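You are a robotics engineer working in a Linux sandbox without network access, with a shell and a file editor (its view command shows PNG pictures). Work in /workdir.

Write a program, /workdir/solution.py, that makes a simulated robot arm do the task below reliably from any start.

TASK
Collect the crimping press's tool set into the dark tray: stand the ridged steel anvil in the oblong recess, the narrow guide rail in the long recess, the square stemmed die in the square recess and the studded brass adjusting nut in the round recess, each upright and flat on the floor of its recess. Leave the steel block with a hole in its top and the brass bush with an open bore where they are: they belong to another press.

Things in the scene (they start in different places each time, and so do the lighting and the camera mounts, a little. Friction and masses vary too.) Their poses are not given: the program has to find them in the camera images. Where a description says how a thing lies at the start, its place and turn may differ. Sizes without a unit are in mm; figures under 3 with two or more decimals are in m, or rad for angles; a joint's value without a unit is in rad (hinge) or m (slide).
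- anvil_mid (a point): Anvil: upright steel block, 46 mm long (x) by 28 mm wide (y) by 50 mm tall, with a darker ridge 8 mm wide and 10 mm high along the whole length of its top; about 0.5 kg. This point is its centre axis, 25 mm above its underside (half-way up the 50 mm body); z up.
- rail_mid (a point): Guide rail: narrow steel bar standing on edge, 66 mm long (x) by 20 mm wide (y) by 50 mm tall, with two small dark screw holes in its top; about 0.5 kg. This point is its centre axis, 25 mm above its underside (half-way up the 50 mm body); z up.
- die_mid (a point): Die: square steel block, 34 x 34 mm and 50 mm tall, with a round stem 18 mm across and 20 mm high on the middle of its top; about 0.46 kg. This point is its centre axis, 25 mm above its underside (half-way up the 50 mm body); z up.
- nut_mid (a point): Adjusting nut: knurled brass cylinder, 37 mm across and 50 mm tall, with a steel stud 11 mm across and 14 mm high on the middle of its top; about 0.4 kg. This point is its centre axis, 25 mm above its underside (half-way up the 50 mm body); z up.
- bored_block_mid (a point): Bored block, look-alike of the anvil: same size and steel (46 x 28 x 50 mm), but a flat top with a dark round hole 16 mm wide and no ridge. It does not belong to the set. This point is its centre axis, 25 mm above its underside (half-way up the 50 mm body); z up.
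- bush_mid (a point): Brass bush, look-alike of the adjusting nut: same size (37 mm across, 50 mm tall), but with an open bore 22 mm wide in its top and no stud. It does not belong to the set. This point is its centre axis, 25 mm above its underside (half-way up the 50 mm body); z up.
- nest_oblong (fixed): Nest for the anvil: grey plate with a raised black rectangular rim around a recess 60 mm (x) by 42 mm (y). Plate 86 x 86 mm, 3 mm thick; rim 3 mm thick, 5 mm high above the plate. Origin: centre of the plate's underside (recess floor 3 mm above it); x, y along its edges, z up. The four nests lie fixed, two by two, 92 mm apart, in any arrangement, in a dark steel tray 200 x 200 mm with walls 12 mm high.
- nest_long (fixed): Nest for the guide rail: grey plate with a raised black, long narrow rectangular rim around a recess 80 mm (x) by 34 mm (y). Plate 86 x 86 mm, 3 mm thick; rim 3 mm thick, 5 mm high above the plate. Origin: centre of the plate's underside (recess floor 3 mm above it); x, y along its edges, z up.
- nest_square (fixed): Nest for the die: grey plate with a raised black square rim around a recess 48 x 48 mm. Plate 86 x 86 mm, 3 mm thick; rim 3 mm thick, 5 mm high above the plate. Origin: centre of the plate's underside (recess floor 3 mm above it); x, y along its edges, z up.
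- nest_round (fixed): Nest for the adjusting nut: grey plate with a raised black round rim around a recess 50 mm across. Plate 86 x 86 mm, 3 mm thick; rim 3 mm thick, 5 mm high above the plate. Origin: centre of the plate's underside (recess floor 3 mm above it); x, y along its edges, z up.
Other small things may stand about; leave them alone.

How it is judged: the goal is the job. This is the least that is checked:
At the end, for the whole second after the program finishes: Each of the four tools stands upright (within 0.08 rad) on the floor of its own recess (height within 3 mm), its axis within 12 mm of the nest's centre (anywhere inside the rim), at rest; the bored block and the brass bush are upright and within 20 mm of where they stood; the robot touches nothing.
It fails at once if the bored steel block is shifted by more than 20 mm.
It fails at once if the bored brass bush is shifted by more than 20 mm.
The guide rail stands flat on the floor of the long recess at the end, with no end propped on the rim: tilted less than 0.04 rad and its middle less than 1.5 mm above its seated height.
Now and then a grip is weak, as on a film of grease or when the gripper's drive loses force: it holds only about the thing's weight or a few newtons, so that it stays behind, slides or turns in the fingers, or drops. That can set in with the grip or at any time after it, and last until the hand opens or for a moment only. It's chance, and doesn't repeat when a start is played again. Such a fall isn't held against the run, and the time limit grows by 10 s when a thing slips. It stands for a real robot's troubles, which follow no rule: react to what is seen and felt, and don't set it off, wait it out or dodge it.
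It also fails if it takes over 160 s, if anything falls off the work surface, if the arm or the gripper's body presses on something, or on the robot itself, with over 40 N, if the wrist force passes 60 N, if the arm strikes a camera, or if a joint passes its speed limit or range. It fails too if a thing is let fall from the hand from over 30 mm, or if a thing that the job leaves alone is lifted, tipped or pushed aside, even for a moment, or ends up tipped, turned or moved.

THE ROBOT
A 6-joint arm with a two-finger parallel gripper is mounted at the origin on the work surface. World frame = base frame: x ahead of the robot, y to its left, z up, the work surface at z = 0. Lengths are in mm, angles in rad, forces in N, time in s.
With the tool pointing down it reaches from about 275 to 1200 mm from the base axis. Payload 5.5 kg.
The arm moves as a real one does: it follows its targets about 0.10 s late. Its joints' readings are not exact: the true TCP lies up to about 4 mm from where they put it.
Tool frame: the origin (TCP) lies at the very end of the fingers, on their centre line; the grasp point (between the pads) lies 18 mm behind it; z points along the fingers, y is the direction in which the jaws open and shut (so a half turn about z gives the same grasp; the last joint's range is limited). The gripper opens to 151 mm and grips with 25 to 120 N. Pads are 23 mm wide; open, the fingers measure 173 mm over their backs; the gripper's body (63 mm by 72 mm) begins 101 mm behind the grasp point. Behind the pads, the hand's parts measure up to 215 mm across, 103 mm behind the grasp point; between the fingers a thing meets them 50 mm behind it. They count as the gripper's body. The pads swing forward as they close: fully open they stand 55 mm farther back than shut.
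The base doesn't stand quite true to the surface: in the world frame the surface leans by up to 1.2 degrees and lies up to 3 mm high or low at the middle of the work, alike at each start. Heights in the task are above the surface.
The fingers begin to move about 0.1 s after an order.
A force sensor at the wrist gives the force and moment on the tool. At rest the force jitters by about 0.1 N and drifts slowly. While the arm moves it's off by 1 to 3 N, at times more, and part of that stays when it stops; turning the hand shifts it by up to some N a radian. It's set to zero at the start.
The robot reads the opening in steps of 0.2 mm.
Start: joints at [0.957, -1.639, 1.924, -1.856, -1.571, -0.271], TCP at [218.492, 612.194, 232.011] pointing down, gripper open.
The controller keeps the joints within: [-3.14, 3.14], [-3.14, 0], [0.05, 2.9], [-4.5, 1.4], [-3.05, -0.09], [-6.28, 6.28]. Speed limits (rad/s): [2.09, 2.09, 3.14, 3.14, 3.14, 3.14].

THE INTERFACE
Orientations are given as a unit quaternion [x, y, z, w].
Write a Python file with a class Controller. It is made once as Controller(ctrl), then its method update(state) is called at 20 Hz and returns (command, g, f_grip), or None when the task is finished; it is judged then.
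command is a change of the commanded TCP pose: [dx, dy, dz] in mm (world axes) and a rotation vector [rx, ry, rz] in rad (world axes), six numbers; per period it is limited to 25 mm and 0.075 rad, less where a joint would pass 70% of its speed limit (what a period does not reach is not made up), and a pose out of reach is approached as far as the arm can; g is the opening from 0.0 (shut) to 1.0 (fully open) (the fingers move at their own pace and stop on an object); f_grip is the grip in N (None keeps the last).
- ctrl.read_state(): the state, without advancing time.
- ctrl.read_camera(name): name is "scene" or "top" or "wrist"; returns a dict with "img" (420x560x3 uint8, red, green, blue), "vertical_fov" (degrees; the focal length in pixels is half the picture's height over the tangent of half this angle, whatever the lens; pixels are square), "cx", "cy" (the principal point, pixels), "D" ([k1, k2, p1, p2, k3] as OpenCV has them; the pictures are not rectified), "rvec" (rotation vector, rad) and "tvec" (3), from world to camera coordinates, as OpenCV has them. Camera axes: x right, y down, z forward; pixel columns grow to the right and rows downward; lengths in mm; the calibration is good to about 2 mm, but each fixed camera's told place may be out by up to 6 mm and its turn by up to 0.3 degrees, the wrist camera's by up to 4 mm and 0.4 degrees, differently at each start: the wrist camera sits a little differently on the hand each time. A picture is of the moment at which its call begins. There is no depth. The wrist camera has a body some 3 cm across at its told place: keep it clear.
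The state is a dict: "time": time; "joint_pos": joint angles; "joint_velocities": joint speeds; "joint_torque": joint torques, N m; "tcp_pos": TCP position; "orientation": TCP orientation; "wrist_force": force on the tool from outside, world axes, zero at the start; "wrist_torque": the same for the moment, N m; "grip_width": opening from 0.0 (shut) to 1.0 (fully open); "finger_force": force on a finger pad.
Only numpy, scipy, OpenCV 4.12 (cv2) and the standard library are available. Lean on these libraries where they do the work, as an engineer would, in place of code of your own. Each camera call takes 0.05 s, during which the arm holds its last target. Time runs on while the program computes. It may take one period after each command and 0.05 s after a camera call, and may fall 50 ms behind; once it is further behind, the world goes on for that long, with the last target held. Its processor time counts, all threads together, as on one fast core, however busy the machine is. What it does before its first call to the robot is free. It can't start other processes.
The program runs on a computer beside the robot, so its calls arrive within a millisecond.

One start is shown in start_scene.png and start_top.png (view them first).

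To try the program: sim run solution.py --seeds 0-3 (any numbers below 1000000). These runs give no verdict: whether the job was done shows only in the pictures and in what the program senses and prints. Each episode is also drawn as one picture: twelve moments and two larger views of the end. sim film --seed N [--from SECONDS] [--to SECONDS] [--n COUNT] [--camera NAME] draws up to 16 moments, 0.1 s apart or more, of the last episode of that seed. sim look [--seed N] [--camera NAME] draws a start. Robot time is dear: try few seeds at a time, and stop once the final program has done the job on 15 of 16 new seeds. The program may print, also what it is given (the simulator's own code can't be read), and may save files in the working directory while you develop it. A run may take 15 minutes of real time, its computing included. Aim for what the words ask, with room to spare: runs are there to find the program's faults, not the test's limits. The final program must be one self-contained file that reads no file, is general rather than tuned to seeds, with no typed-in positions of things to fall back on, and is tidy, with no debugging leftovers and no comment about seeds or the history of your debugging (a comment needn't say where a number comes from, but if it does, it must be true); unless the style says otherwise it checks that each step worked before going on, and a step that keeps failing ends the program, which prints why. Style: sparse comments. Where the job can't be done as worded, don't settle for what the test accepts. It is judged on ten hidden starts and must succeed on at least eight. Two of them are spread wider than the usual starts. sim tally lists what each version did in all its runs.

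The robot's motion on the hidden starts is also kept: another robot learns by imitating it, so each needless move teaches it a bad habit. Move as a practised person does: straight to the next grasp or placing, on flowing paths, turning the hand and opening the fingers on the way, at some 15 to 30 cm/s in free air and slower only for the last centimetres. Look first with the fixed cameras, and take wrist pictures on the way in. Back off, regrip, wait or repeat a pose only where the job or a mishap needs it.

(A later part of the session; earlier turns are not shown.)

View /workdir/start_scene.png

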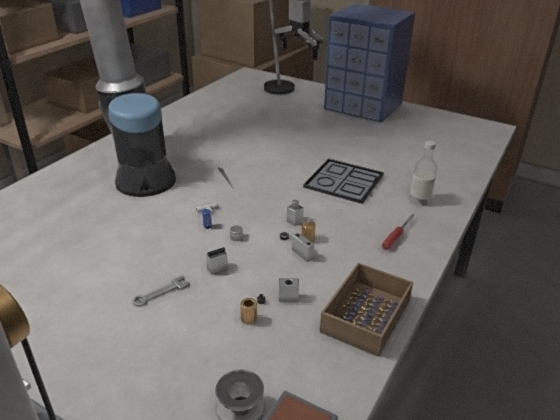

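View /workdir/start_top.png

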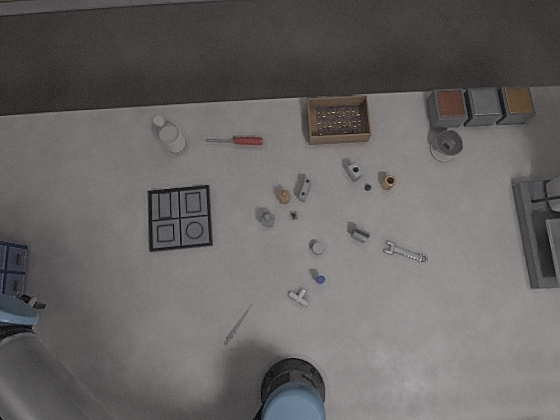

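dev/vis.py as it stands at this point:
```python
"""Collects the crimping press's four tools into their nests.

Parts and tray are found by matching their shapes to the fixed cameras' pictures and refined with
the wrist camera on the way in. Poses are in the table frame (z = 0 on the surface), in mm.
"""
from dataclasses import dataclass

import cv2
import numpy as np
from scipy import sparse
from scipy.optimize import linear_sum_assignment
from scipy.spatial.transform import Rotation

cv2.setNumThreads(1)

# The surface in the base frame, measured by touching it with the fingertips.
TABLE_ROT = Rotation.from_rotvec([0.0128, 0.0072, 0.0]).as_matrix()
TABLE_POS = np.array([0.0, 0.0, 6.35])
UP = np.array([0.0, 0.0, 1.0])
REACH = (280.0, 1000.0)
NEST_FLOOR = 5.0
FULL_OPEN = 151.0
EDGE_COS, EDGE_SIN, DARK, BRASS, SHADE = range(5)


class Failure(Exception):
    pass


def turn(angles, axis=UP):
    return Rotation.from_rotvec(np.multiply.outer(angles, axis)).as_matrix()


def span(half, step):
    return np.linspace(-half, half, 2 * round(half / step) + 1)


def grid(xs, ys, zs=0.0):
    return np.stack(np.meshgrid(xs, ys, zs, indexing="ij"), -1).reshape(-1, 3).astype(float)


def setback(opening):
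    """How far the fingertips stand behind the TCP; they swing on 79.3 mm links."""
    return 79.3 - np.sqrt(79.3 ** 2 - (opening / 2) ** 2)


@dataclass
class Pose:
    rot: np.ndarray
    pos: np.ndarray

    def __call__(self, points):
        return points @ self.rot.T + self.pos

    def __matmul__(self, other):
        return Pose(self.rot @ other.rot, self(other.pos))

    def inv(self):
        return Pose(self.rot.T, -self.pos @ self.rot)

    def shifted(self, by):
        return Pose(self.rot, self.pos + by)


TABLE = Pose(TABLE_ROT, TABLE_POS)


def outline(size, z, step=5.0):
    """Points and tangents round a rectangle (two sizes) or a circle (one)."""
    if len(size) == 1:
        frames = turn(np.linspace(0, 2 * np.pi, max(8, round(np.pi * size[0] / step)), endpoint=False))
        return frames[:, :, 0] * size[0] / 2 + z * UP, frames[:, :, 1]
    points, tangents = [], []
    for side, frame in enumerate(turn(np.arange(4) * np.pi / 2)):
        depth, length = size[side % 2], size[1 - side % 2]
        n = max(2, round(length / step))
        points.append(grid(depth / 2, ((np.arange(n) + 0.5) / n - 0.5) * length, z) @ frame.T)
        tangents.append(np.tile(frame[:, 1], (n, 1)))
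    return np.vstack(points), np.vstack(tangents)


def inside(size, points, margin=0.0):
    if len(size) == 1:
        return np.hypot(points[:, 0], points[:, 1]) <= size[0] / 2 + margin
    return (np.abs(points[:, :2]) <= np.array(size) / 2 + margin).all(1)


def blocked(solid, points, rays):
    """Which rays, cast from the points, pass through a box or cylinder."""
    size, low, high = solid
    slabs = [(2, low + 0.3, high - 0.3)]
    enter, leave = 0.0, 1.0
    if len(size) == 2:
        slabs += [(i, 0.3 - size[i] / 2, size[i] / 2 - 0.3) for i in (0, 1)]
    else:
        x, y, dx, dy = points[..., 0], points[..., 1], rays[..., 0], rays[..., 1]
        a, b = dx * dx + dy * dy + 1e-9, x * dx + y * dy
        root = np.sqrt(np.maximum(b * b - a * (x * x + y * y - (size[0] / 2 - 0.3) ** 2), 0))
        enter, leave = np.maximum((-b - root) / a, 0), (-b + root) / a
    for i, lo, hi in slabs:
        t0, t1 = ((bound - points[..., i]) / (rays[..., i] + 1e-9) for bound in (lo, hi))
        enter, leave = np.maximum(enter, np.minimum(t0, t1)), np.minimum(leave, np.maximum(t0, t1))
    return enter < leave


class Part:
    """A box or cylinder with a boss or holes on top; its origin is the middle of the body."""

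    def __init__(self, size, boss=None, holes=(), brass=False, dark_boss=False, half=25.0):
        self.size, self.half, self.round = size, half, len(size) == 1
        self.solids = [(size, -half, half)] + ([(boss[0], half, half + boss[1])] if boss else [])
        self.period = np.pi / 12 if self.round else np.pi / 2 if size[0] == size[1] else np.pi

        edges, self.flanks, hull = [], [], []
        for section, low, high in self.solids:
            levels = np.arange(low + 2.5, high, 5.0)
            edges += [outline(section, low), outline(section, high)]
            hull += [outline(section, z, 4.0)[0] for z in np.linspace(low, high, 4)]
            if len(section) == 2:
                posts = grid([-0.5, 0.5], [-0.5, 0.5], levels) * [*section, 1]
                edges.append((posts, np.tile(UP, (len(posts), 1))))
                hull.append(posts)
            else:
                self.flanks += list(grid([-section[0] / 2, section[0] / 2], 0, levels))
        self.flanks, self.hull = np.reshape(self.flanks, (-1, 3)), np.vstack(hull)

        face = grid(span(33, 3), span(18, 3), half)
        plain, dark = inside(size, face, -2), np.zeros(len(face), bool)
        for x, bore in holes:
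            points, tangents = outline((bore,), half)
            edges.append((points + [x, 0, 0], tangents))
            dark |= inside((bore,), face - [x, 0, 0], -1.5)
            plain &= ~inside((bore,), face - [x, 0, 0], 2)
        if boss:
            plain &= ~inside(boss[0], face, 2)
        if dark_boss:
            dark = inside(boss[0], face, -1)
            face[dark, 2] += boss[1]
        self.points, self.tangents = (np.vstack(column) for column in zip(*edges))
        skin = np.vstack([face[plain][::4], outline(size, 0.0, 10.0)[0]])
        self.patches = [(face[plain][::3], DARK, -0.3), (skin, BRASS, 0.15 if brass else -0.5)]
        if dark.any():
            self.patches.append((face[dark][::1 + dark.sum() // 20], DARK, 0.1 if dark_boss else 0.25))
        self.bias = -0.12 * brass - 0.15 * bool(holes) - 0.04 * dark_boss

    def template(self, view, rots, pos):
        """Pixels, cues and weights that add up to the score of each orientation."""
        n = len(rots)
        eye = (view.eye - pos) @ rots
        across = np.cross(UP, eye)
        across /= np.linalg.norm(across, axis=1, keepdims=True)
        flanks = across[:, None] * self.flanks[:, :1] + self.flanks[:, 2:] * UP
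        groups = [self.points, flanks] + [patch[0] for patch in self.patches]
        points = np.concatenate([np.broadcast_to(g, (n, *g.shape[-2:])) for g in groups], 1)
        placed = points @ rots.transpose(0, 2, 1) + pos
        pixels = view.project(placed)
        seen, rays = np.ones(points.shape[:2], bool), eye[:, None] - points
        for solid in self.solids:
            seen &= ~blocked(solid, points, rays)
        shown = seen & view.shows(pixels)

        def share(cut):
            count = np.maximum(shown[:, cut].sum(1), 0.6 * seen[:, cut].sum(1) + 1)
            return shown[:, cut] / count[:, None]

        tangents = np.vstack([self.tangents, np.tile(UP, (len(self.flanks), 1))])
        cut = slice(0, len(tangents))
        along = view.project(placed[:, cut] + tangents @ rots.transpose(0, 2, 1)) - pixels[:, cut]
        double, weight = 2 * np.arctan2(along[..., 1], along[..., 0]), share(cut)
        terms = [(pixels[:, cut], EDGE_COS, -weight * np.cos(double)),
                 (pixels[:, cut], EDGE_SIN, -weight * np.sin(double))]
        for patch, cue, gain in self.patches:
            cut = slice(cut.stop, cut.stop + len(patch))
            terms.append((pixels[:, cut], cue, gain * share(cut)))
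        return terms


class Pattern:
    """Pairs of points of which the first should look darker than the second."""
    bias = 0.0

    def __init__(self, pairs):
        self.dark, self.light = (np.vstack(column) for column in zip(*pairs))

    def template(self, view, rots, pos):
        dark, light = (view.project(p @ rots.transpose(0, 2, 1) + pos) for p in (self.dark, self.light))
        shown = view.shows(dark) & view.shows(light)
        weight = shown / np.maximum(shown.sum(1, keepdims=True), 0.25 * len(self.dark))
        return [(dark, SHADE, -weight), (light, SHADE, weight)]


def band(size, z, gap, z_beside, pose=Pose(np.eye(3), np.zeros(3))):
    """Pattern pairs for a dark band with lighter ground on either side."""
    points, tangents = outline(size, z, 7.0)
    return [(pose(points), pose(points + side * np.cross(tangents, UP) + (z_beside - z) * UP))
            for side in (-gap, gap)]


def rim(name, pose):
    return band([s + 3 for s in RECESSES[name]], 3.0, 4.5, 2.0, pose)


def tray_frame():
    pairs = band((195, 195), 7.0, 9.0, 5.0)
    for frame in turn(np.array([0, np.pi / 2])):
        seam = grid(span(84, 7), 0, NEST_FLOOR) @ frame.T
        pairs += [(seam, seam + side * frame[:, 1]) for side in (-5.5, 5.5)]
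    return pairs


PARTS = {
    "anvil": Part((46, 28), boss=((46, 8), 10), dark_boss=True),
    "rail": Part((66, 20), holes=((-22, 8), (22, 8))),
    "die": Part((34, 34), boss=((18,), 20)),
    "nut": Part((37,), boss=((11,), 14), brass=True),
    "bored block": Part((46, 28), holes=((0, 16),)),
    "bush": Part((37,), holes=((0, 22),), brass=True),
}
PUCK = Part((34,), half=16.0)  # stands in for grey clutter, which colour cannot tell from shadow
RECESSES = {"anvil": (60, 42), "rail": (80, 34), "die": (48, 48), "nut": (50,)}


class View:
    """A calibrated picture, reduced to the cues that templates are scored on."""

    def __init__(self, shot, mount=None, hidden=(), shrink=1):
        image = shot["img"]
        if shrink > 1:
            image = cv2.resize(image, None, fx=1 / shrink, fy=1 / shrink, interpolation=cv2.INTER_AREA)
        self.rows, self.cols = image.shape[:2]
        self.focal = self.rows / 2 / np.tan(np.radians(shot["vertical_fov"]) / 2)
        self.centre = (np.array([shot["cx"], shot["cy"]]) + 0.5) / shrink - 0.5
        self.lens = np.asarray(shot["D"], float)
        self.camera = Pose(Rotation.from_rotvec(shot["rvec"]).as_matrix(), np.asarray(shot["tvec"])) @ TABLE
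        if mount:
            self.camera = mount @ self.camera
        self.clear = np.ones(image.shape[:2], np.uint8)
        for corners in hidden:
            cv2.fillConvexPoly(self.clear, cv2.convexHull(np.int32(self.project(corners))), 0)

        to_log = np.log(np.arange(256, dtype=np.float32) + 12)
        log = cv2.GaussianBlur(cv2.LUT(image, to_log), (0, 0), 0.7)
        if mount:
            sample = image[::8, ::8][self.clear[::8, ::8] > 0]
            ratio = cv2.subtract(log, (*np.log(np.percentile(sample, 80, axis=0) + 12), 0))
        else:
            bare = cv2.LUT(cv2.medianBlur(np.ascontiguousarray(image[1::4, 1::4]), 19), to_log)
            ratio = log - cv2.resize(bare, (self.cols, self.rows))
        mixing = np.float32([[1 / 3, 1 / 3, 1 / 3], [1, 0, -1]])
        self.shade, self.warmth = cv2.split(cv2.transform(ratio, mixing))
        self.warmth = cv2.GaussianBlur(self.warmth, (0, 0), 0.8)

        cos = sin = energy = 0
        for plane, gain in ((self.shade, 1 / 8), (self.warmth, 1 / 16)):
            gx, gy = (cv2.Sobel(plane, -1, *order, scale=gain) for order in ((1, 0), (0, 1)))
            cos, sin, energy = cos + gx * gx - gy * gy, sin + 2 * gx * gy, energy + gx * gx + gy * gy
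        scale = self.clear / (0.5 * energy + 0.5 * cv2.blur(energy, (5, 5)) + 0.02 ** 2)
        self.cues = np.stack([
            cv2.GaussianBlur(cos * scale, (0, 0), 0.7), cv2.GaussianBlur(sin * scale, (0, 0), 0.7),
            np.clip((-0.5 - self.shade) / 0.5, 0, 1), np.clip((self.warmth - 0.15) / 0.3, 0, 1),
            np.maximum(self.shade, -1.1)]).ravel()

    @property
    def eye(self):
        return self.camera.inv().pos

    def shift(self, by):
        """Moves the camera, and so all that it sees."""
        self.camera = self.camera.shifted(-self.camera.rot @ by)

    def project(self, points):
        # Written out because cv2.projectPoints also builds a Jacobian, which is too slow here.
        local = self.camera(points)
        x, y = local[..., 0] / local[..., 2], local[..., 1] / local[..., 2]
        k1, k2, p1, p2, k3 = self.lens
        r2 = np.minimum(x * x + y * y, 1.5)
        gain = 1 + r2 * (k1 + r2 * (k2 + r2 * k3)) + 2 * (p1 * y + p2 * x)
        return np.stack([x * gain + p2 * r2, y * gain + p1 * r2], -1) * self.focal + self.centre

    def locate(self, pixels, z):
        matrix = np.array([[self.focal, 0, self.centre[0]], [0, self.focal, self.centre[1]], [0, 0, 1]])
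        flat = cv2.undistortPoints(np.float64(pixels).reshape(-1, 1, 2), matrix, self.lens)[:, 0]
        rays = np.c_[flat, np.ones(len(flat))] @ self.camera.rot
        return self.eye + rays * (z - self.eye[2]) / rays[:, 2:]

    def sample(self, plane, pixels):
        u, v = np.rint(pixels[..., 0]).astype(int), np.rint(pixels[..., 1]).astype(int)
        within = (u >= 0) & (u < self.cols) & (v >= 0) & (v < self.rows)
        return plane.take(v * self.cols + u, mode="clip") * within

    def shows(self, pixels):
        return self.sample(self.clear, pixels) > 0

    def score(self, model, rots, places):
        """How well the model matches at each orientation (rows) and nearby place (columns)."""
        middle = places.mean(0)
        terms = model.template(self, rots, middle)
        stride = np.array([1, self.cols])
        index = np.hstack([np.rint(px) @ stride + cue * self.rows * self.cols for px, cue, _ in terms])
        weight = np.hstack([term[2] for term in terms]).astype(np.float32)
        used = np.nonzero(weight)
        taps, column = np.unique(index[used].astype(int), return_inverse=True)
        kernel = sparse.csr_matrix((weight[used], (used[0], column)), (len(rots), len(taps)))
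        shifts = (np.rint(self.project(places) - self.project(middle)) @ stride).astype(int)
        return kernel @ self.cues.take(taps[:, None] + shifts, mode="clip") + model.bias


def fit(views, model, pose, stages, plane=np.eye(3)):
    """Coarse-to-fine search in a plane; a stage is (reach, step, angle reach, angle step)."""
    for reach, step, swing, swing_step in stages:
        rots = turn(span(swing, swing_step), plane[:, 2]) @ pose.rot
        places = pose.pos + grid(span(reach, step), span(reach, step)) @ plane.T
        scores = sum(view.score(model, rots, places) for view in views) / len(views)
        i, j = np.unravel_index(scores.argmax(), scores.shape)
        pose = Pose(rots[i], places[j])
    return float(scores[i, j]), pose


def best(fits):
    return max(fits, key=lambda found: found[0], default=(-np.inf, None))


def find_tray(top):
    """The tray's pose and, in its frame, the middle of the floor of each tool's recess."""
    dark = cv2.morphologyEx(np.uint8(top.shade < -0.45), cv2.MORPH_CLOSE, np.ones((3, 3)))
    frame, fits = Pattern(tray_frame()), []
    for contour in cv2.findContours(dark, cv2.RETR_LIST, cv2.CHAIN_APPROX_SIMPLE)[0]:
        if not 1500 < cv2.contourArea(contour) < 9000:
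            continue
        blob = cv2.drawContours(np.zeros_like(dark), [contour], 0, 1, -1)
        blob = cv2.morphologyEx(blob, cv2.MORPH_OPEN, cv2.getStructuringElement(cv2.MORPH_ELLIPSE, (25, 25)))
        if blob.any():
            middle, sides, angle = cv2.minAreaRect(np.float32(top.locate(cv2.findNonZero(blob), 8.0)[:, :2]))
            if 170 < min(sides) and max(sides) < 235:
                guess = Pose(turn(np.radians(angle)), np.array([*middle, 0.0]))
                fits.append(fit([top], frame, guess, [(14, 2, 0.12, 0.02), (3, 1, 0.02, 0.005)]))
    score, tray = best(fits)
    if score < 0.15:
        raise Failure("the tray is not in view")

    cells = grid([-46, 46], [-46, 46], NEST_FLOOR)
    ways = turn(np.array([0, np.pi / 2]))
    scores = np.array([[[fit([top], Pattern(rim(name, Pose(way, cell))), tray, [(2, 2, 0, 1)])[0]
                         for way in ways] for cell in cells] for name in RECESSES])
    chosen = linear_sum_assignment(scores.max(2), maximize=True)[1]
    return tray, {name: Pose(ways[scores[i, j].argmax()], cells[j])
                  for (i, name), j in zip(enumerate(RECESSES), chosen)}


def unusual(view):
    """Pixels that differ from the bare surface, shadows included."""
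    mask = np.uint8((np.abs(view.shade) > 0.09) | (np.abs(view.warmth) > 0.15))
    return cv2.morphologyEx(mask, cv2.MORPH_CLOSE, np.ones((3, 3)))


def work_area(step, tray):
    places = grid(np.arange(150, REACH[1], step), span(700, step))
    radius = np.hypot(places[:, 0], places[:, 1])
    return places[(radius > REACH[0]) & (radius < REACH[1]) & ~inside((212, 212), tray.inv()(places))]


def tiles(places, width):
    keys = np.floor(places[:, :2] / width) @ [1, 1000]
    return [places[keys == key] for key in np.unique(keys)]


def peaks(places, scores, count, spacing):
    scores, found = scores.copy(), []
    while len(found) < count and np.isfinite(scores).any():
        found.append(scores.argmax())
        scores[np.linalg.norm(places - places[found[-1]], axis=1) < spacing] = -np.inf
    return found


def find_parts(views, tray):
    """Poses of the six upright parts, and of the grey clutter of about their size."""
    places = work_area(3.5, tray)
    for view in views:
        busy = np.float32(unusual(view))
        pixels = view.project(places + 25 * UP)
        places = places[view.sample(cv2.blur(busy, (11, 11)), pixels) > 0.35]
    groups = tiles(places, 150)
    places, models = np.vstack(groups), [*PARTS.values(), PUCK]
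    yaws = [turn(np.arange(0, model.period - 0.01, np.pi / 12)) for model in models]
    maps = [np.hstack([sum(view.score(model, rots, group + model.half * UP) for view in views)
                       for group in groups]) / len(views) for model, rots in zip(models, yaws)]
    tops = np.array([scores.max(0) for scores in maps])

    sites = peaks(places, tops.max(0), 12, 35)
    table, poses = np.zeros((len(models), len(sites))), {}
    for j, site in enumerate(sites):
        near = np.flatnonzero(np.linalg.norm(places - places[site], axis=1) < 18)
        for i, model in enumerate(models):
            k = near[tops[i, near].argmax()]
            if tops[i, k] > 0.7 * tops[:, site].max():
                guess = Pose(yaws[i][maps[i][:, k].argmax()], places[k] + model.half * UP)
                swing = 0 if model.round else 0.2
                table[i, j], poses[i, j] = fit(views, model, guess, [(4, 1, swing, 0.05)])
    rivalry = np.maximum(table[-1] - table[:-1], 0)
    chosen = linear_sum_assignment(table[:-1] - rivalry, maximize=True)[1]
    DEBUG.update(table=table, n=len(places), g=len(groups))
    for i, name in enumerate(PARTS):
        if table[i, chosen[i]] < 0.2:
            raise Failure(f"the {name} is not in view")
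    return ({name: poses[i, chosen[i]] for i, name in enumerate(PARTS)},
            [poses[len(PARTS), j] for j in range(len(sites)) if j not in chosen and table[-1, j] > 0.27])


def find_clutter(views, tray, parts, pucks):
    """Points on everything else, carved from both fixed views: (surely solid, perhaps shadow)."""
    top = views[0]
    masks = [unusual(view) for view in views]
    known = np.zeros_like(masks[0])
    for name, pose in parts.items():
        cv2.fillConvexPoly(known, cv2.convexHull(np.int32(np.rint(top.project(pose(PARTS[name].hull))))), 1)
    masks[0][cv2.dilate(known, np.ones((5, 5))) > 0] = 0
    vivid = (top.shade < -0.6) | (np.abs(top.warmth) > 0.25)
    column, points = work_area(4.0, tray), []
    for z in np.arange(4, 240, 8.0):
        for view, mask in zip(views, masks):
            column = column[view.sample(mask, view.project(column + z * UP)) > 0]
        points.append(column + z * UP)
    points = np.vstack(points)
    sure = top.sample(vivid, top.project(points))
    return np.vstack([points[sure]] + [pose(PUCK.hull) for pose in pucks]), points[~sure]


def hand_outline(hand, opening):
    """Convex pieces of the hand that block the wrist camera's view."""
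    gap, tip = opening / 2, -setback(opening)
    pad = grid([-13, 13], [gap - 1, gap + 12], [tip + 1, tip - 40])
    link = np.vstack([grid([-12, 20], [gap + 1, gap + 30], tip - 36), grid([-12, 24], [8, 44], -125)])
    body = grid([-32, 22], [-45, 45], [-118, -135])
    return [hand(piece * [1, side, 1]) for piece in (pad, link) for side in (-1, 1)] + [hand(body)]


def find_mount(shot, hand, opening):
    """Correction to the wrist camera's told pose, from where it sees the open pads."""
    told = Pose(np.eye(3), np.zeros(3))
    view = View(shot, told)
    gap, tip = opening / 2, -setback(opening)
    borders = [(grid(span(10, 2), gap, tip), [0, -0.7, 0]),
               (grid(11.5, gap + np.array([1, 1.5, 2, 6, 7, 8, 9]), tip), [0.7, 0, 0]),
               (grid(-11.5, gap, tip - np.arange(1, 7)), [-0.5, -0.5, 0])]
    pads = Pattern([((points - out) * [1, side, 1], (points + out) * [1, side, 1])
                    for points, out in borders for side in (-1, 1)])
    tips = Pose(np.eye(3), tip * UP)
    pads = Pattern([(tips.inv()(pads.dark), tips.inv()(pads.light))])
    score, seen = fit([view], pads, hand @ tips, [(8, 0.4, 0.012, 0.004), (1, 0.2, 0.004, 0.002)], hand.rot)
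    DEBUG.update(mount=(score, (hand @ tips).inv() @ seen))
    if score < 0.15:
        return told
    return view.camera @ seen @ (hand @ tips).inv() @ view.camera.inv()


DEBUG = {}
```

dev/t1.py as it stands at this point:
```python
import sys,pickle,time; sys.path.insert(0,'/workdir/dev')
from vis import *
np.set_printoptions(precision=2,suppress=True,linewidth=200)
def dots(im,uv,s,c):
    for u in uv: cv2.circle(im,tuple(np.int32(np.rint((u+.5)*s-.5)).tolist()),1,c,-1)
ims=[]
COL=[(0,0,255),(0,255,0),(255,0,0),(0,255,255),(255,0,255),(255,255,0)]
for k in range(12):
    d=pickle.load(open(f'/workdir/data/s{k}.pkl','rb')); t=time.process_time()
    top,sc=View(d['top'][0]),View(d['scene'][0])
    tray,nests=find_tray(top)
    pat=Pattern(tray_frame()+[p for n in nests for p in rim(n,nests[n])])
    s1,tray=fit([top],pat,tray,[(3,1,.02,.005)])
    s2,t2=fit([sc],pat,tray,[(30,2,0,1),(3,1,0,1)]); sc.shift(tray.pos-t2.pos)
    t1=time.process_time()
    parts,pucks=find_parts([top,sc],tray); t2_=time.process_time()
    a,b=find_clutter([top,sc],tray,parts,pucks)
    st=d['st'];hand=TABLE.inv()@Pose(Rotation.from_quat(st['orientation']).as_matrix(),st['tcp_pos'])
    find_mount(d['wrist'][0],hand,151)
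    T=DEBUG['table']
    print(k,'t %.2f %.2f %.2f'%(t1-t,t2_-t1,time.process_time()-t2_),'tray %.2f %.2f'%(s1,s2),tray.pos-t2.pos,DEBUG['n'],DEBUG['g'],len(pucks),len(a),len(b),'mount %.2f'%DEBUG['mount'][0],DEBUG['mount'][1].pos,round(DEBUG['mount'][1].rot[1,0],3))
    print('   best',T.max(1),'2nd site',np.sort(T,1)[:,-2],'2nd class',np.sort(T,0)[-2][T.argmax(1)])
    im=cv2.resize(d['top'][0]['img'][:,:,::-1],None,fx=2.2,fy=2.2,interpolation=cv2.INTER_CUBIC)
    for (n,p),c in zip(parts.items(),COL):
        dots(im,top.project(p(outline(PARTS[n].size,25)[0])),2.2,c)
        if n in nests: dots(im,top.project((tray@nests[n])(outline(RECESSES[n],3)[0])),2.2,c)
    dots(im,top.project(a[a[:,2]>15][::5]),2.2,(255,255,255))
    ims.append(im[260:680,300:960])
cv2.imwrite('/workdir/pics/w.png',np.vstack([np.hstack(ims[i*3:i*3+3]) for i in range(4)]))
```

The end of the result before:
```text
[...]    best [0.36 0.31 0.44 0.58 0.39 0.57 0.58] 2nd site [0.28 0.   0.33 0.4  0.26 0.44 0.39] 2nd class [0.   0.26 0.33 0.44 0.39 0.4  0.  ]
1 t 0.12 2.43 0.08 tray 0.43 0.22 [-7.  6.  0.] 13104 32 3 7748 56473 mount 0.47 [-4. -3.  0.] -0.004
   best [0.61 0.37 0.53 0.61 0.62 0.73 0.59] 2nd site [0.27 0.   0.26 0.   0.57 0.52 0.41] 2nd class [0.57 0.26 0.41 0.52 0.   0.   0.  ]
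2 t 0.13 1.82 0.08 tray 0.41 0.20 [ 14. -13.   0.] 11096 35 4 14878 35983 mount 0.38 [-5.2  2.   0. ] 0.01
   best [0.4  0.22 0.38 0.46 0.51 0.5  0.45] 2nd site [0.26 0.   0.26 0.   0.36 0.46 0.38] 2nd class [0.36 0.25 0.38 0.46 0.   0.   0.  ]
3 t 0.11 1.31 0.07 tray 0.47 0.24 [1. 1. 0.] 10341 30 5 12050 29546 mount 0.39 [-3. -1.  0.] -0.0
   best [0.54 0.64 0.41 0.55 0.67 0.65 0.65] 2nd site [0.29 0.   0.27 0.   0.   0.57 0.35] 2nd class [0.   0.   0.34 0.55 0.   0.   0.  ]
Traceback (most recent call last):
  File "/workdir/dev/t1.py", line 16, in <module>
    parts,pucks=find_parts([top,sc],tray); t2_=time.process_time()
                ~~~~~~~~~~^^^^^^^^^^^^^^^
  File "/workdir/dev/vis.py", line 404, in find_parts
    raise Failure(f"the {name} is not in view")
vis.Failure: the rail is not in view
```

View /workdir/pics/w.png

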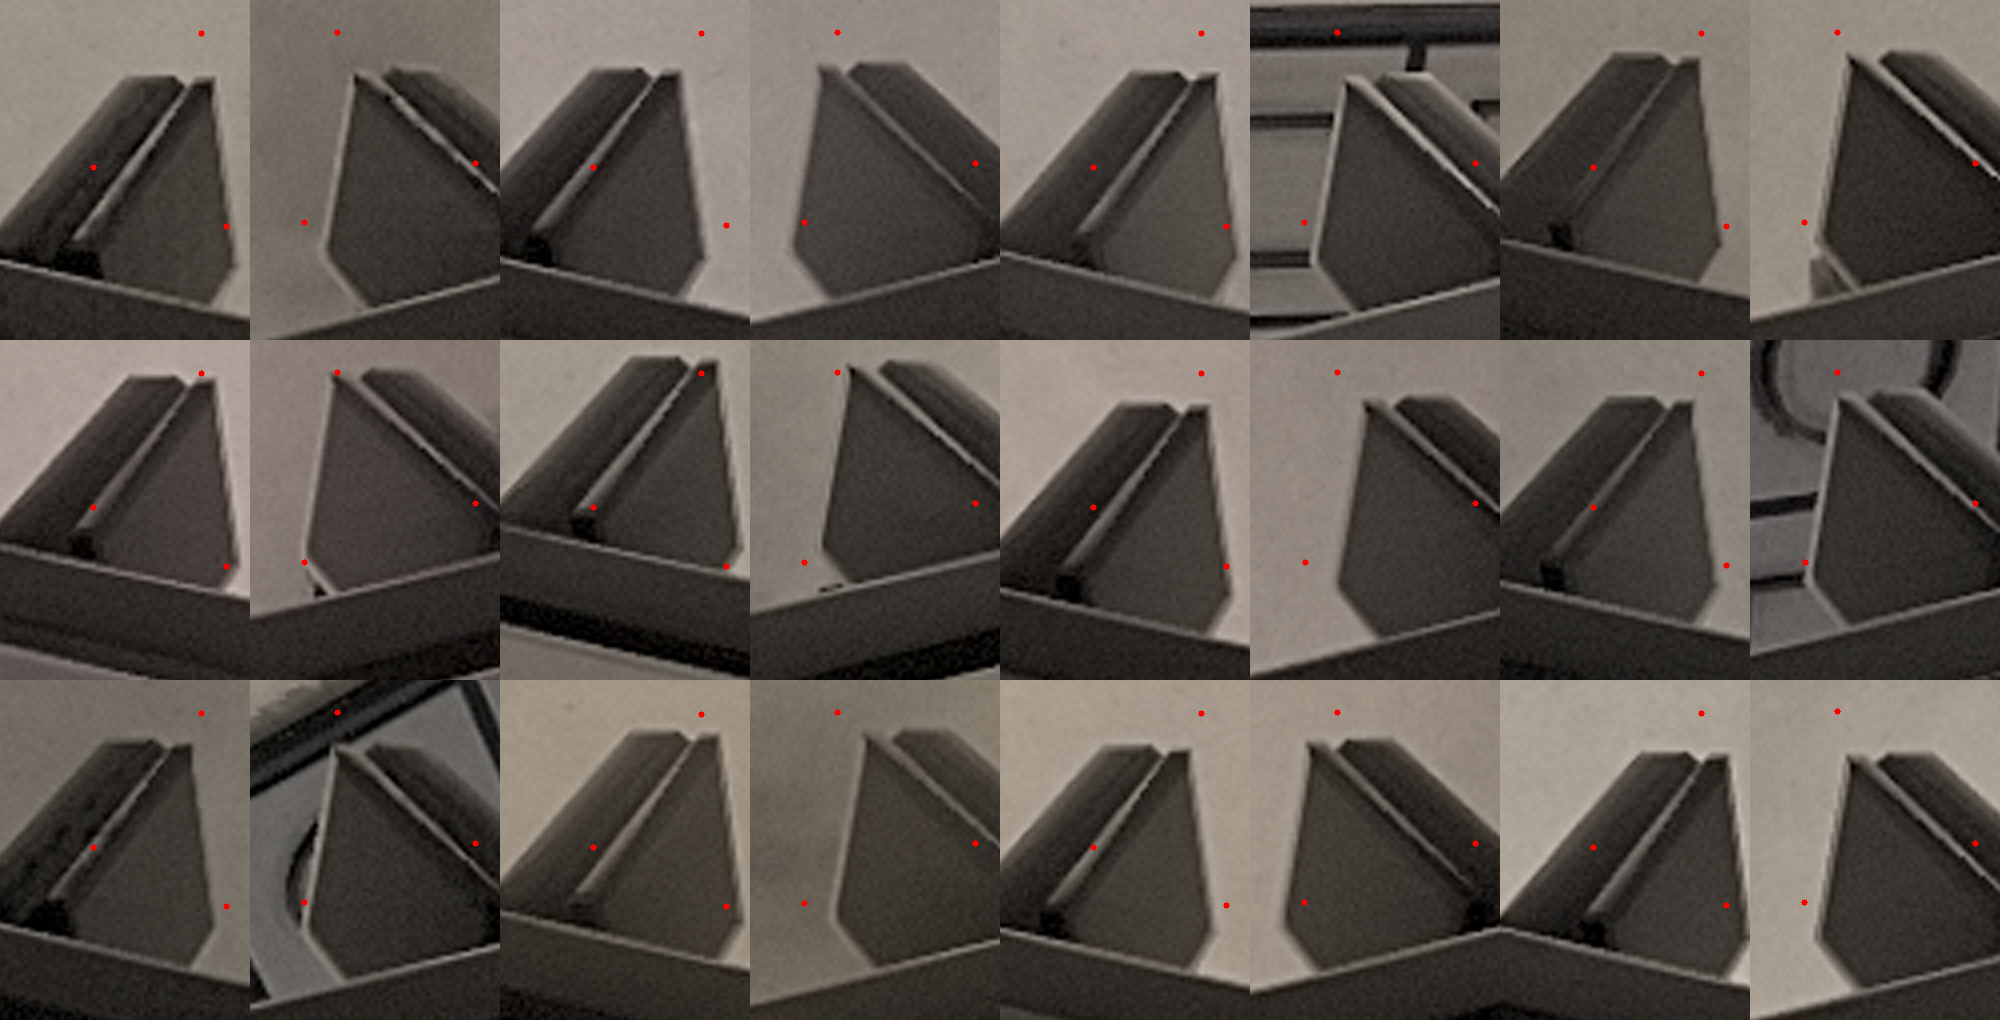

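```bash
cd /workdir; cat > dev/t2.py <<'E'
import sys,pickle,time; sys.path.insert(0,'/workdir/dev')
from vis import *
np.set_printoptions(precision=1,suppress=True,linewidth=200)
for k in range(12):
    d=pickle.load(open(f'/workdir/data/s{k}.pkl','rb')); t=time.process_time()
    top,sc=View(d['top'][0]),View(d['scene'][0]); tv=time.process_time()-t
    tray,nests=find_tray(top)
    pat=Pattern(tray_frame()+[p for n in nests for p in rim(n,nests[n])])
    s2,t2=fit([sc],pat,tray,[(30,2,0,1),(3,1,0,1)])
    print(k,'%.3f'%tv,'tray',sc.project(t2.pos)-sc.project(tray.pos))
    sc.centre+=sc.project(t2.pos)-sc.project(tray.pos)
    places=work_area(3,tray);places=places[(places[:,0]<830)&(abs(places[:,1])<450)]
    places=places[top.sample(cv2.blur(np.float32(unusual(top)),(11,11)),top.project(places+25*UP))>.35]
    for n,m in PARTS.items():
        rots=turn(np.arange(0,m.period-.01,np.pi/12));c=[]
        for g in tiles(places,150):
            S=top.score(m,rots,g+25*UP);i,j=np.unravel_index(S.argmax(),S.shape);c.append((S[i,j],Pose(rots[i],g[j]+25*UP)))
        s0,p=best(c);s,p=fit([top],m,p,[(3,1,.2,.05)])
        s2,p2=fit([sc],m,p,[(16,1.5,.3,.1)])
        occ=[v.sample(cv2.blur(np.float32(unusual(v)),(11,11)),v.project(q.pos)) for v,q in ((top,p),(sc,p2))]
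        print('    %-12s'%n,'%.2f %.2f %.2f'%(s0,s,s2),p.pos[:2],sc.project(p2.pos)-sc.project(p.pos),np.array(occ))
E
OPENBLAS_NUM_THREADS=1 python3 dev/t2.py
```

```text
0 1.191 tray [-2.8 -4.2]
    anvil        0.48 0.49 0.40 [ 578.  -160.2] [1.6 2.7] [1. 1.]
    rail         0.50 0.51 0.42 [ 494.  -349.5] [1.5 0.6] [0.9 1. ]
    die          0.50 0.51 0.57 [ 605.  -225.3] [0.7 0.8] [1. 1.]
    nut          0.54 0.56 0.71 [584.  -72.1] [ 0.7 -0.1] [1. 1.]
    bored block  0.59 0.61 0.72 [ 578.  -355.5] [0.7 0.9] [1. 1.]
    bush         0.54 0.57 0.55 [422.   8.] [ 1.7 -0.5] [1. 1.]
1 0.199 tray [0.2 1.4]
    anvil        0.53 0.56 0.75 [ 429.  -226.3] [-0.4  1.6] [1. 1.]
    rail         0.55 0.56 0.28 [558.   44.1] [-0.5  0.5] [0.9 1. ]
    die          0.55 0.56 0.62 [ 537.  -396.6] [-0.3  2.7] [1. 1.]
    nut          0.69 0.74 0.64 [605.  -43.1] [0.7 2.1] [1. 1.]
    bored block  0.57 0.67 0.73 [455.  -4.] [0.6 0.5] [1. 1.]
    bush         0.75 0.75 0.77 [ 626.  -235.3] [-0.2  2.7] [1. 1.]
2 0.033 tray [-0.8 -2.4]
    anvil        0.35 0.46 0.66 [494. -10.] [-0.3  1. ] [1. 1.]
    rail         0.42 0.45 0.59 [ 608.  -184.3] [-2.3 -0.4] [0.9 1. ]
    die          0.41 0.42 0.47 [653. -28.] [-0.5 -0.2] [1. 1.]
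    nut          0.55 0.54 0.59 [ 410.  -351.5] [-0.3  0.9] [1. 1.]
    bored block  0.56 0.56 0.81 [ 593.  -364.5] [-1.3 -1.1] [1. 1.]
    bush         0.50 0.50 0.74 [581.  -96.1] [-1.5 -0.5] [1. 1.]
3 0.032 tray [-0.7  0.7]
    anvil        0.49 0.56 0.55 [ 594.  -139.2] [-0.4 -1. ] [1. 1.]
    rail         0.48 0.56 0.76 [ 602.  -334.5] [ 0.5 -1.4] [1. 1.]
    die          0.38 0.42 0.17 [548.  -46.1] [ 0.6 -2. ] [0.7 0.8]
    nut          0.48 0.52 0.64 [ 689.  -115.2] [ 0.5 -1.5] [1. 1.]
    bored block  0.54 0.61 0.73 [ 626.  -199.3] [0.5 0.2] [1. 1.]
    bush         0.54 0.56 0.73 [ 485.  -219.3] [ 0.8 -0.1] [1. 1.]
4 0.038 tray [-0.7 -2.4]
    anvil        0.56 0.62 0.72 [599.  -37.1] [0.6 2.1] [1. 1.]
    rail         0.48 0.53 0.62 [ 566.  -175.2] [0.7 0.7] [0.9 1. ]
    die          0.44 0.52 0.53 [ 458.  -208.3] [1.5 1. ] [1. 1.]
    nut          0.58 0.58 0.58 [ 602.  -355.5] [1.6 2.4] [1. 1.]
    bored block  0.65 0.65 0.79 [ 659.  -232.3] [1.6 0.6] [1. 1.]
    bush         0.57 0.63 0.72 [425.  -64.1] [0.6 1.7] [1. 1.]
5 0.039 tray [-1.8 -0.4]
    anvil        0.53 0.62 0.71 [ 491.  -211.3] [0.6 2. ] [1. 1.]
    rail         0.53 0.61 0.55 [ 683.  -199.3] [1.6 0.6] [1. 1.]
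    die          0.50 0.51 0.74 [ 561.  -187.3] [ 1.6 -0.3] [1. 1.]
    nut          0.56 0.56 0.63 [575.  20.] [1.6 0.9] [1. 1.]
    bored block  0.59 0.58 0.72 [644.  -1.] [0.7 0.6] [1. 1.]
    bush         0.66 0.64 0.80 [ 557.  -400.6] [2.8 1.8] [1. 1.]
6 0.089 tray [ 0.1 -1. ]
    anvil        0.49 0.50 0.62 [ 452.  -286.4] [1.6 1.1] [1. 1.]
    rail         0.38 0.41 0.54 [ 645.  -256.4] [0.5 0.2] [0.9 0.9]
    die          0.51 0.52 0.49 [ 533.  -166.2] [0.7 0.7] [1. 1.]
    nut          0.63 0.69 0.62 [ 689.  -205.3] [0.5 0.2] [1. 1.]
    bored block  0.56 0.59 0.65 [713.  -52.1] [0.5 0.2] [1. 1.]
    bush         0.65 0.67 0.81 [455.  -61.1] [0.6 0.6] [1. 1.]
7 0.047 tray [ 1.1 -1.1]
    anvil        0.52 0.49 0.61 [ 656.  -110.2] [-0.5  0.7] [1. 1.]
    rail         0.53 0.52 0.59 [566.   47.1] [ 0.7 -0.1] [0.6 1. ]
    die          0.44 0.43 0.23 [515.   41.1] [-0.4 -1.4] [0.9 0.1]
    nut          0.50 0.52 0.44 [ 656.  -277.4] [-0.3  0.4] [1. 1.]
    bored block  0.56 0.59 0.61 [ 449.  -208.3] [-0.3 -1. ] [1. 1.]
    bush         0.50 0.53 0.62 [ 641.  -214.3] [-0.3  0.4] [1. 1.]
8 0.042 tray [1.2 2.8]
    anvil        0.29 0.30 0.35 [ 626.  -319.5] [1.5 3.3] [1. 1.]
    rail         0.37 0.47 0.63 [ 632.  -325.5] [ 1.6 -0.9] [0.9 1. ]
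    die          0.39 0.47 0.04 [827.  -85.1] [-4.3 -4.8] [0.8 1. ]
    nut          0.52 0.55 0.52 [473.  -88.1] [1.7 0.2] [1. 1.]
    bored block  0.50 0.53 0.66 [703.  -39.1] [ 1.5 -0.3] [0.7 1. ]
    bush         0.54 0.53 0.77 [ 590.  -112.2] [ 0.8 -0.1] [1. 1.]
9 0.031 tray [-2.9 -3. ]
    anvil        0.47 0.55 0.47 [ 596.  -118.2] [0.5 3.1] [1. 1.]
    rail         0.43 0.46 0.49 [ 518.  -163.2] [-0.4  1.1] [0.9 1. ]
    die          0.48 0.50 0.76 [ 647.  -204.3] [-0.3  0.4] [1. 1.]
    nut          0.52 0.62 0.70 [ 633.  -292.4] [0.5 0.2] [1. 1.]
    bored block  0.51 0.55 0.71 [635. -19.] [-0.5 -0.2] [1. 1.]
    bush         0.51 0.54 0.64 [449.  17.] [0.6 0.5] [1. 1.]
10 0.037 tray [ 2.3 -1.3]
    anvil        0.47 0.53 0.52 [707. -22.] [0.5 0.2] [1. 1.]
    rail         0.45 0.50 0.58 [ 560.  -427.6] [1.6 0.7] [1. 1.]
    die          0.47 0.49 0.59 [ 590.  -201.3] [0.5 0.2] [1. 1.]
    nut          0.60 0.59 0.64 [ 392.  -211.3] [0.6 0.7] [1. 1.]
    bored block  0.55 0.50 0.66 [452.  32.] [-0.3  0.9] [0.9 1. ]
    bush         0.66 0.68 0.70 [ 671.  -250.4] [1.6 0.6] [1. 1.]
11 0.033 tray [-0.9  0.5]
    anvil        0.41 0.45 0.62 [ 320.  -292.4] [-0.3  0.8] [1. 1.]
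    rail         0.48 0.49 0.47 [674.   44.1] [-0.5 -0.2] [0.9 1. ]
    die          0.45 0.49 0.39 [ 585.  -127.2] [1.6 2.7] [1. 1.]
    nut          0.53 0.54 0.52 [ 599.  -289.4] [0.7 0.8] [1. 1.]
    bored block  0.54 0.58 0.62 [ 590.  -130.2] [0.7 0.7] [1. 1.]
    bush         0.47 0.58 0.79 [407. -28.] [0.6 0.6] [0.9 1. ]
```

```bash
cd /workdir; python3 - <<'E'
s=open('dev/vis.py').read()
a=s.index('def find_parts'); b=s.index('def find_clutter')
s=s[:a]+'''def sweep(views, model, rots, groups, height):
    return np.hstack([sum(view.score(model, rots, group + height * UP) for view in views)
                      for group in groups]) / len(views)


def busy(view, places):
    """The places where something small stands out from the surface."""
    mask, pixels = np.float32(unusual(view)), view.project(places + 25 * UP)
    near, around = (view.sample(cv2.blur(mask, (n, n)), pixels) for n in (11, 35))
    return places[(near > 0.45) & (around < 0.85)]


def align(top, scene, places):
    """Shifts the scene picture until both cameras agree on where the brass parts are."""
    groups, offsets = tiles(places, 200), grid(span(24, 1.5), span(24, 1.5)) @ scene.camera.rot
    upright, scores = np.eye(3)[None], 0
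    for model in (PARTS["nut"], PARTS["bush"]):
        place = np.vstack(groups)[sweep([top], model, upright, groups, 25).argmax()]
        pose = fit([top], model, Pose(upright[0], place + 25 * UP), [(3, 1, 0, 1)])[1]
        scores = scores + scene.score(model, upright, pose.pos + offsets)
    scene.shift(-offsets[scores.argmax()])


def find_parts(top, scene, tray):
    """Poses of the six upright parts, and of the grey clutter of about their size."""
    places = busy(top, work_area(3.5, tray))
    align(top, scene, places)
    groups = tiles(busy(scene, places), 200)
    places, models = np.vstack(groups), [*PARTS.values(), PUCK]
    yaws = [turn(np.arange(0, model.period - 0.01, np.pi / 12)) for model in models]
    maps = [sweep([top, scene], model, rots, groups, model.half) for model, rots in zip(models, yaws)]
    tops = np.array([scores.max(0) for scores in maps])

    sites = peaks(places, tops.max(0), 14, 35)
    table, poses = np.zeros((len(models), len(sites))), {}
    for j, site in enumerate(sites):
        near = np.flatnonzero(np.linalg.norm(places - places[site], axis=1) < 18)
        for i, model in enumerate(models):
            k = near[tops[i, near].argmax()]
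            if tops[i, k] > 0.65 * tops[:, site].max():
                rots = turn(span(0 if model.round else 0.2, 0.05)) @ yaws[i][maps[i][:, k].argmax()]
                spots = places[k] + grid(span(4, 1), span(4, 1), model.half)
                above, aside = (view.score(model, rots, spots) for view in (top, scene))
                scores = 0.5 * above + 0.15 * aside + 0.35 * aside.max(1, keepdims=True)
                a, b = np.unravel_index(scores.argmax(), scores.shape)
                table[i, j], poses[i, j] = scores[a, b], Pose(rots[a], spots[b])
    chosen = linear_sum_assignment(table[:-1] - np.maximum(table[-1] - table[:-1], 0), maximize=True)[1]
    DEBUG.update(table=table, n=len(places), g=len(groups), chosen=chosen)
    for i, name in enumerate(PARTS):
        if table[i, chosen[i]] < 0.25:
            raise Failure(f"the {name} is not in view")
    return ({name: poses[i, chosen[i]] for i, name in enumerate(PARTS)},
            [poses[len(PARTS), j] for j in range(len(sites)) if j not in chosen and table[-1, j] > 0.33])


'''+s[b:]
s=s.replace('''        i, j = np.unravel_index(scores.argmax(), scores.shape)
        pose = Pose(rots[i], places[j])
    return float(scores[i, j]), pose''','''        i, j = np.unravel_index(scores.argmax(), scores.shape)
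        pose = Pose(rots[i], places[scores[i] == scores[i, j]].mean(0))
    return float(scores[i, j]), pose''')
s=s.replace("[gap + 1, gap + 30], tip - 36), grid([-12, 24], [8, 44], -125)])","[gap + 3, gap + 32], tip - 58), grid([-12, 24], [10, 44], -125)])").replace("tip - 40])","tip - 52])")
open('dev/vis.py','w').write(s)
t=open('dev/t1.py').read()
t=t.replace("s2,t2=fit([sc],pat,tray,[(30,2,0,1),(3,1,0,1)]); sc.shift(tray.pos-t2.pos)","s2,t2=0,tray").replace("find_parts([top,sc],tray)","find_parts(top,sc,tray)")
t=t.replace("""print('   best',T.max(1),'2nd site',np.sort(T,1)[:,-2],'2nd class',np.sort(T,0)[-2][T.argmax(1)])""","""c=DEBUG['chosen'];v=T[range(6),c].copy();T[range(6),c]=0;print('   ',v,'other site',T.max(1)[:6],'other class',T.max(0)[c])""")
open('dev/t1.py','w').write(t)
E
OPENBLAS_NUM_THREADS=1 python3 dev/t1.py
```

View /workdir/pics/w.png

```text
0 t 1.95 2.80 0.13 tray 0.50 0.00 [0. 0. 0.] 6994 21 3 7265 44288 mount 0.42 [-5.2  0.5  0. ] -0.002
    [0.42 0.46 0.49 0.63 0.53 0.53] other site [0.27 0.   0.39 0.41 0.2  0.48] other class [0.   0.27 0.37 0.48 0.39 0.41]
1 t 0.35 0.85 0.07 tray 0.46 0.00 [0. 0. 0.] 5642 21 1 7553 56676 mount 0.47 [-3.9 -2.9  0. ] -0.004
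    [0.65 0.41 0.59 0.68 0.69 0.76] other site [0.41 0.19 0.27 0.19 0.57 0.57] other class [0.57 0.3  0.43 0.57 0.5  0.  ]
2 t 0.19 1.32 0.07 tray 0.43 0.00 [0. 0. 0.] 5989 23 1 15314 37619 mount 0.37 [-5.1  2.3  0. ] 0.01
    [0.48 0.52 0.44 0.55 0.68 0.6 ] other site [0.24 0.31 0.27 0.24 0.38 0.55] other class [0.38 0.3  0.33 0.55 0.   0.  ]
3 t 0.15 1.20 0.11 tray 0.50 0.00 [0. 0. 0.] 5230 18 2 11900 30111 mount 0.39 [-2.8 -0.9  0. ] -0.0
    [0.55 0.65 0.4  0.54 0.65 0.63] other site [0.29 0.   0.28 0.   0.35 0.53] other class [0.35 0.   0.37 0.53 0.   0.  ]
4 t 0.12 0.79 0.07 tray 0.54 0.00 [0. 0. 0.] 4611 17 3 10413 26844 mount 0.46 [-0.   1.2  0. ] -0.0
    [0.67 0.55 0.54 0.55 0.72 0.66] other site [0.33 0.   0.54 0.33 0.53 0.48] other class [0.53 0.   0.41 0.48 0.   0.  ]
5 t 0.13 1.35 0.09 tray 0.54 0.00 [0. 0. 0.] 6439 22 3 8512 41624 mount 0.62 [1.88 1.56 0.  ] 0.0
    [0.66 0.57 0.62 0.58 0.67 0.73] other site [0.31 0.   0.34 0.22 0.56 0.45] other class [0.56 0.   0.56 0.45 0.   0.  ]
6 t 0.10 1.02 0.09 tray 0.45 0.00 [0. 0. 0.] 5277 17 2 3819 36645 mount 0.47 [-3.7 -0.1  0. ] -0.0
    [0.57 0.49 0.49 0.64 0.6  0.69] other site [0.24 0.   0.28 0.21 0.39 0.58] other class [0.39 0.   0.43 0.58 0.   0.  ]
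7 t 0.13 1.20 0.08 tray 0.54 0.00 [0. 0. 0.] 5335 19 1 11702 22564 mount 0.43 [-2.8 -1.7  0. ] -0.002
    [0.56 0.56 0.43 0.45 0.59 0.54] other site [0.26 0.   0.24 0.32 0.42 0.41] other class [0.42 0.   0.45 0.41 0.39 0.  ]
8 t 0.11 0.90 0.08 tray 0.58 0.00 [0. 0. 0.] 4563 20 2 9906 36167 mount 0.35 [-3.8  0.9  0. ] 0.008
    [0.54 0.49 0.44 0.51 0.57 0.63] other site [0.27 0.21 0.2  0.   0.38 0.43] other class [0.38 0.28 0.42 0.43 0.   0.  ]
9 t 0.09 1.00 0.08 tray 0.53 0.00 [0. 0. 0.] 6913 21 5 8538 45255 mount 0.38 [-2.4  1.6  0. ] 0.002
    [0.47 0.46 0.62 0.65 0.66 0.55] other site [0.34 0.   0.34 0.46 0.35 0.54] other class [0.35 0.33 0.54 0.54 0.   0.42]
10 t 0.10 0.90 0.07 tray 0.41 0.00 [0. 0. 0.] 6129 19 5 7337 39157 mount 0.72 [-3.8 -2.1  0. ] -0.004
    [0.5  0.55 0.53 0.6  0.57 0.68] other site [0.29 0.28 0.38 0.48 0.34 0.45] other class [0.31 0.   0.38 0.45 0.45 0.48]
11 t 0.13 0.91 0.09 tray 0.54 0.00 [0. 0. 0.] 4913 18 2 10586 28719 mount 0.85 [-4.8  1.9  0. ] 0.002
    [0.54 0.46 0.47 0.51 0.61 0.66] other site [0.33 0.   0.4  0.   0.23 0.52] other class [0.   0.33 0.   0.52 0.4  0.  ]
```

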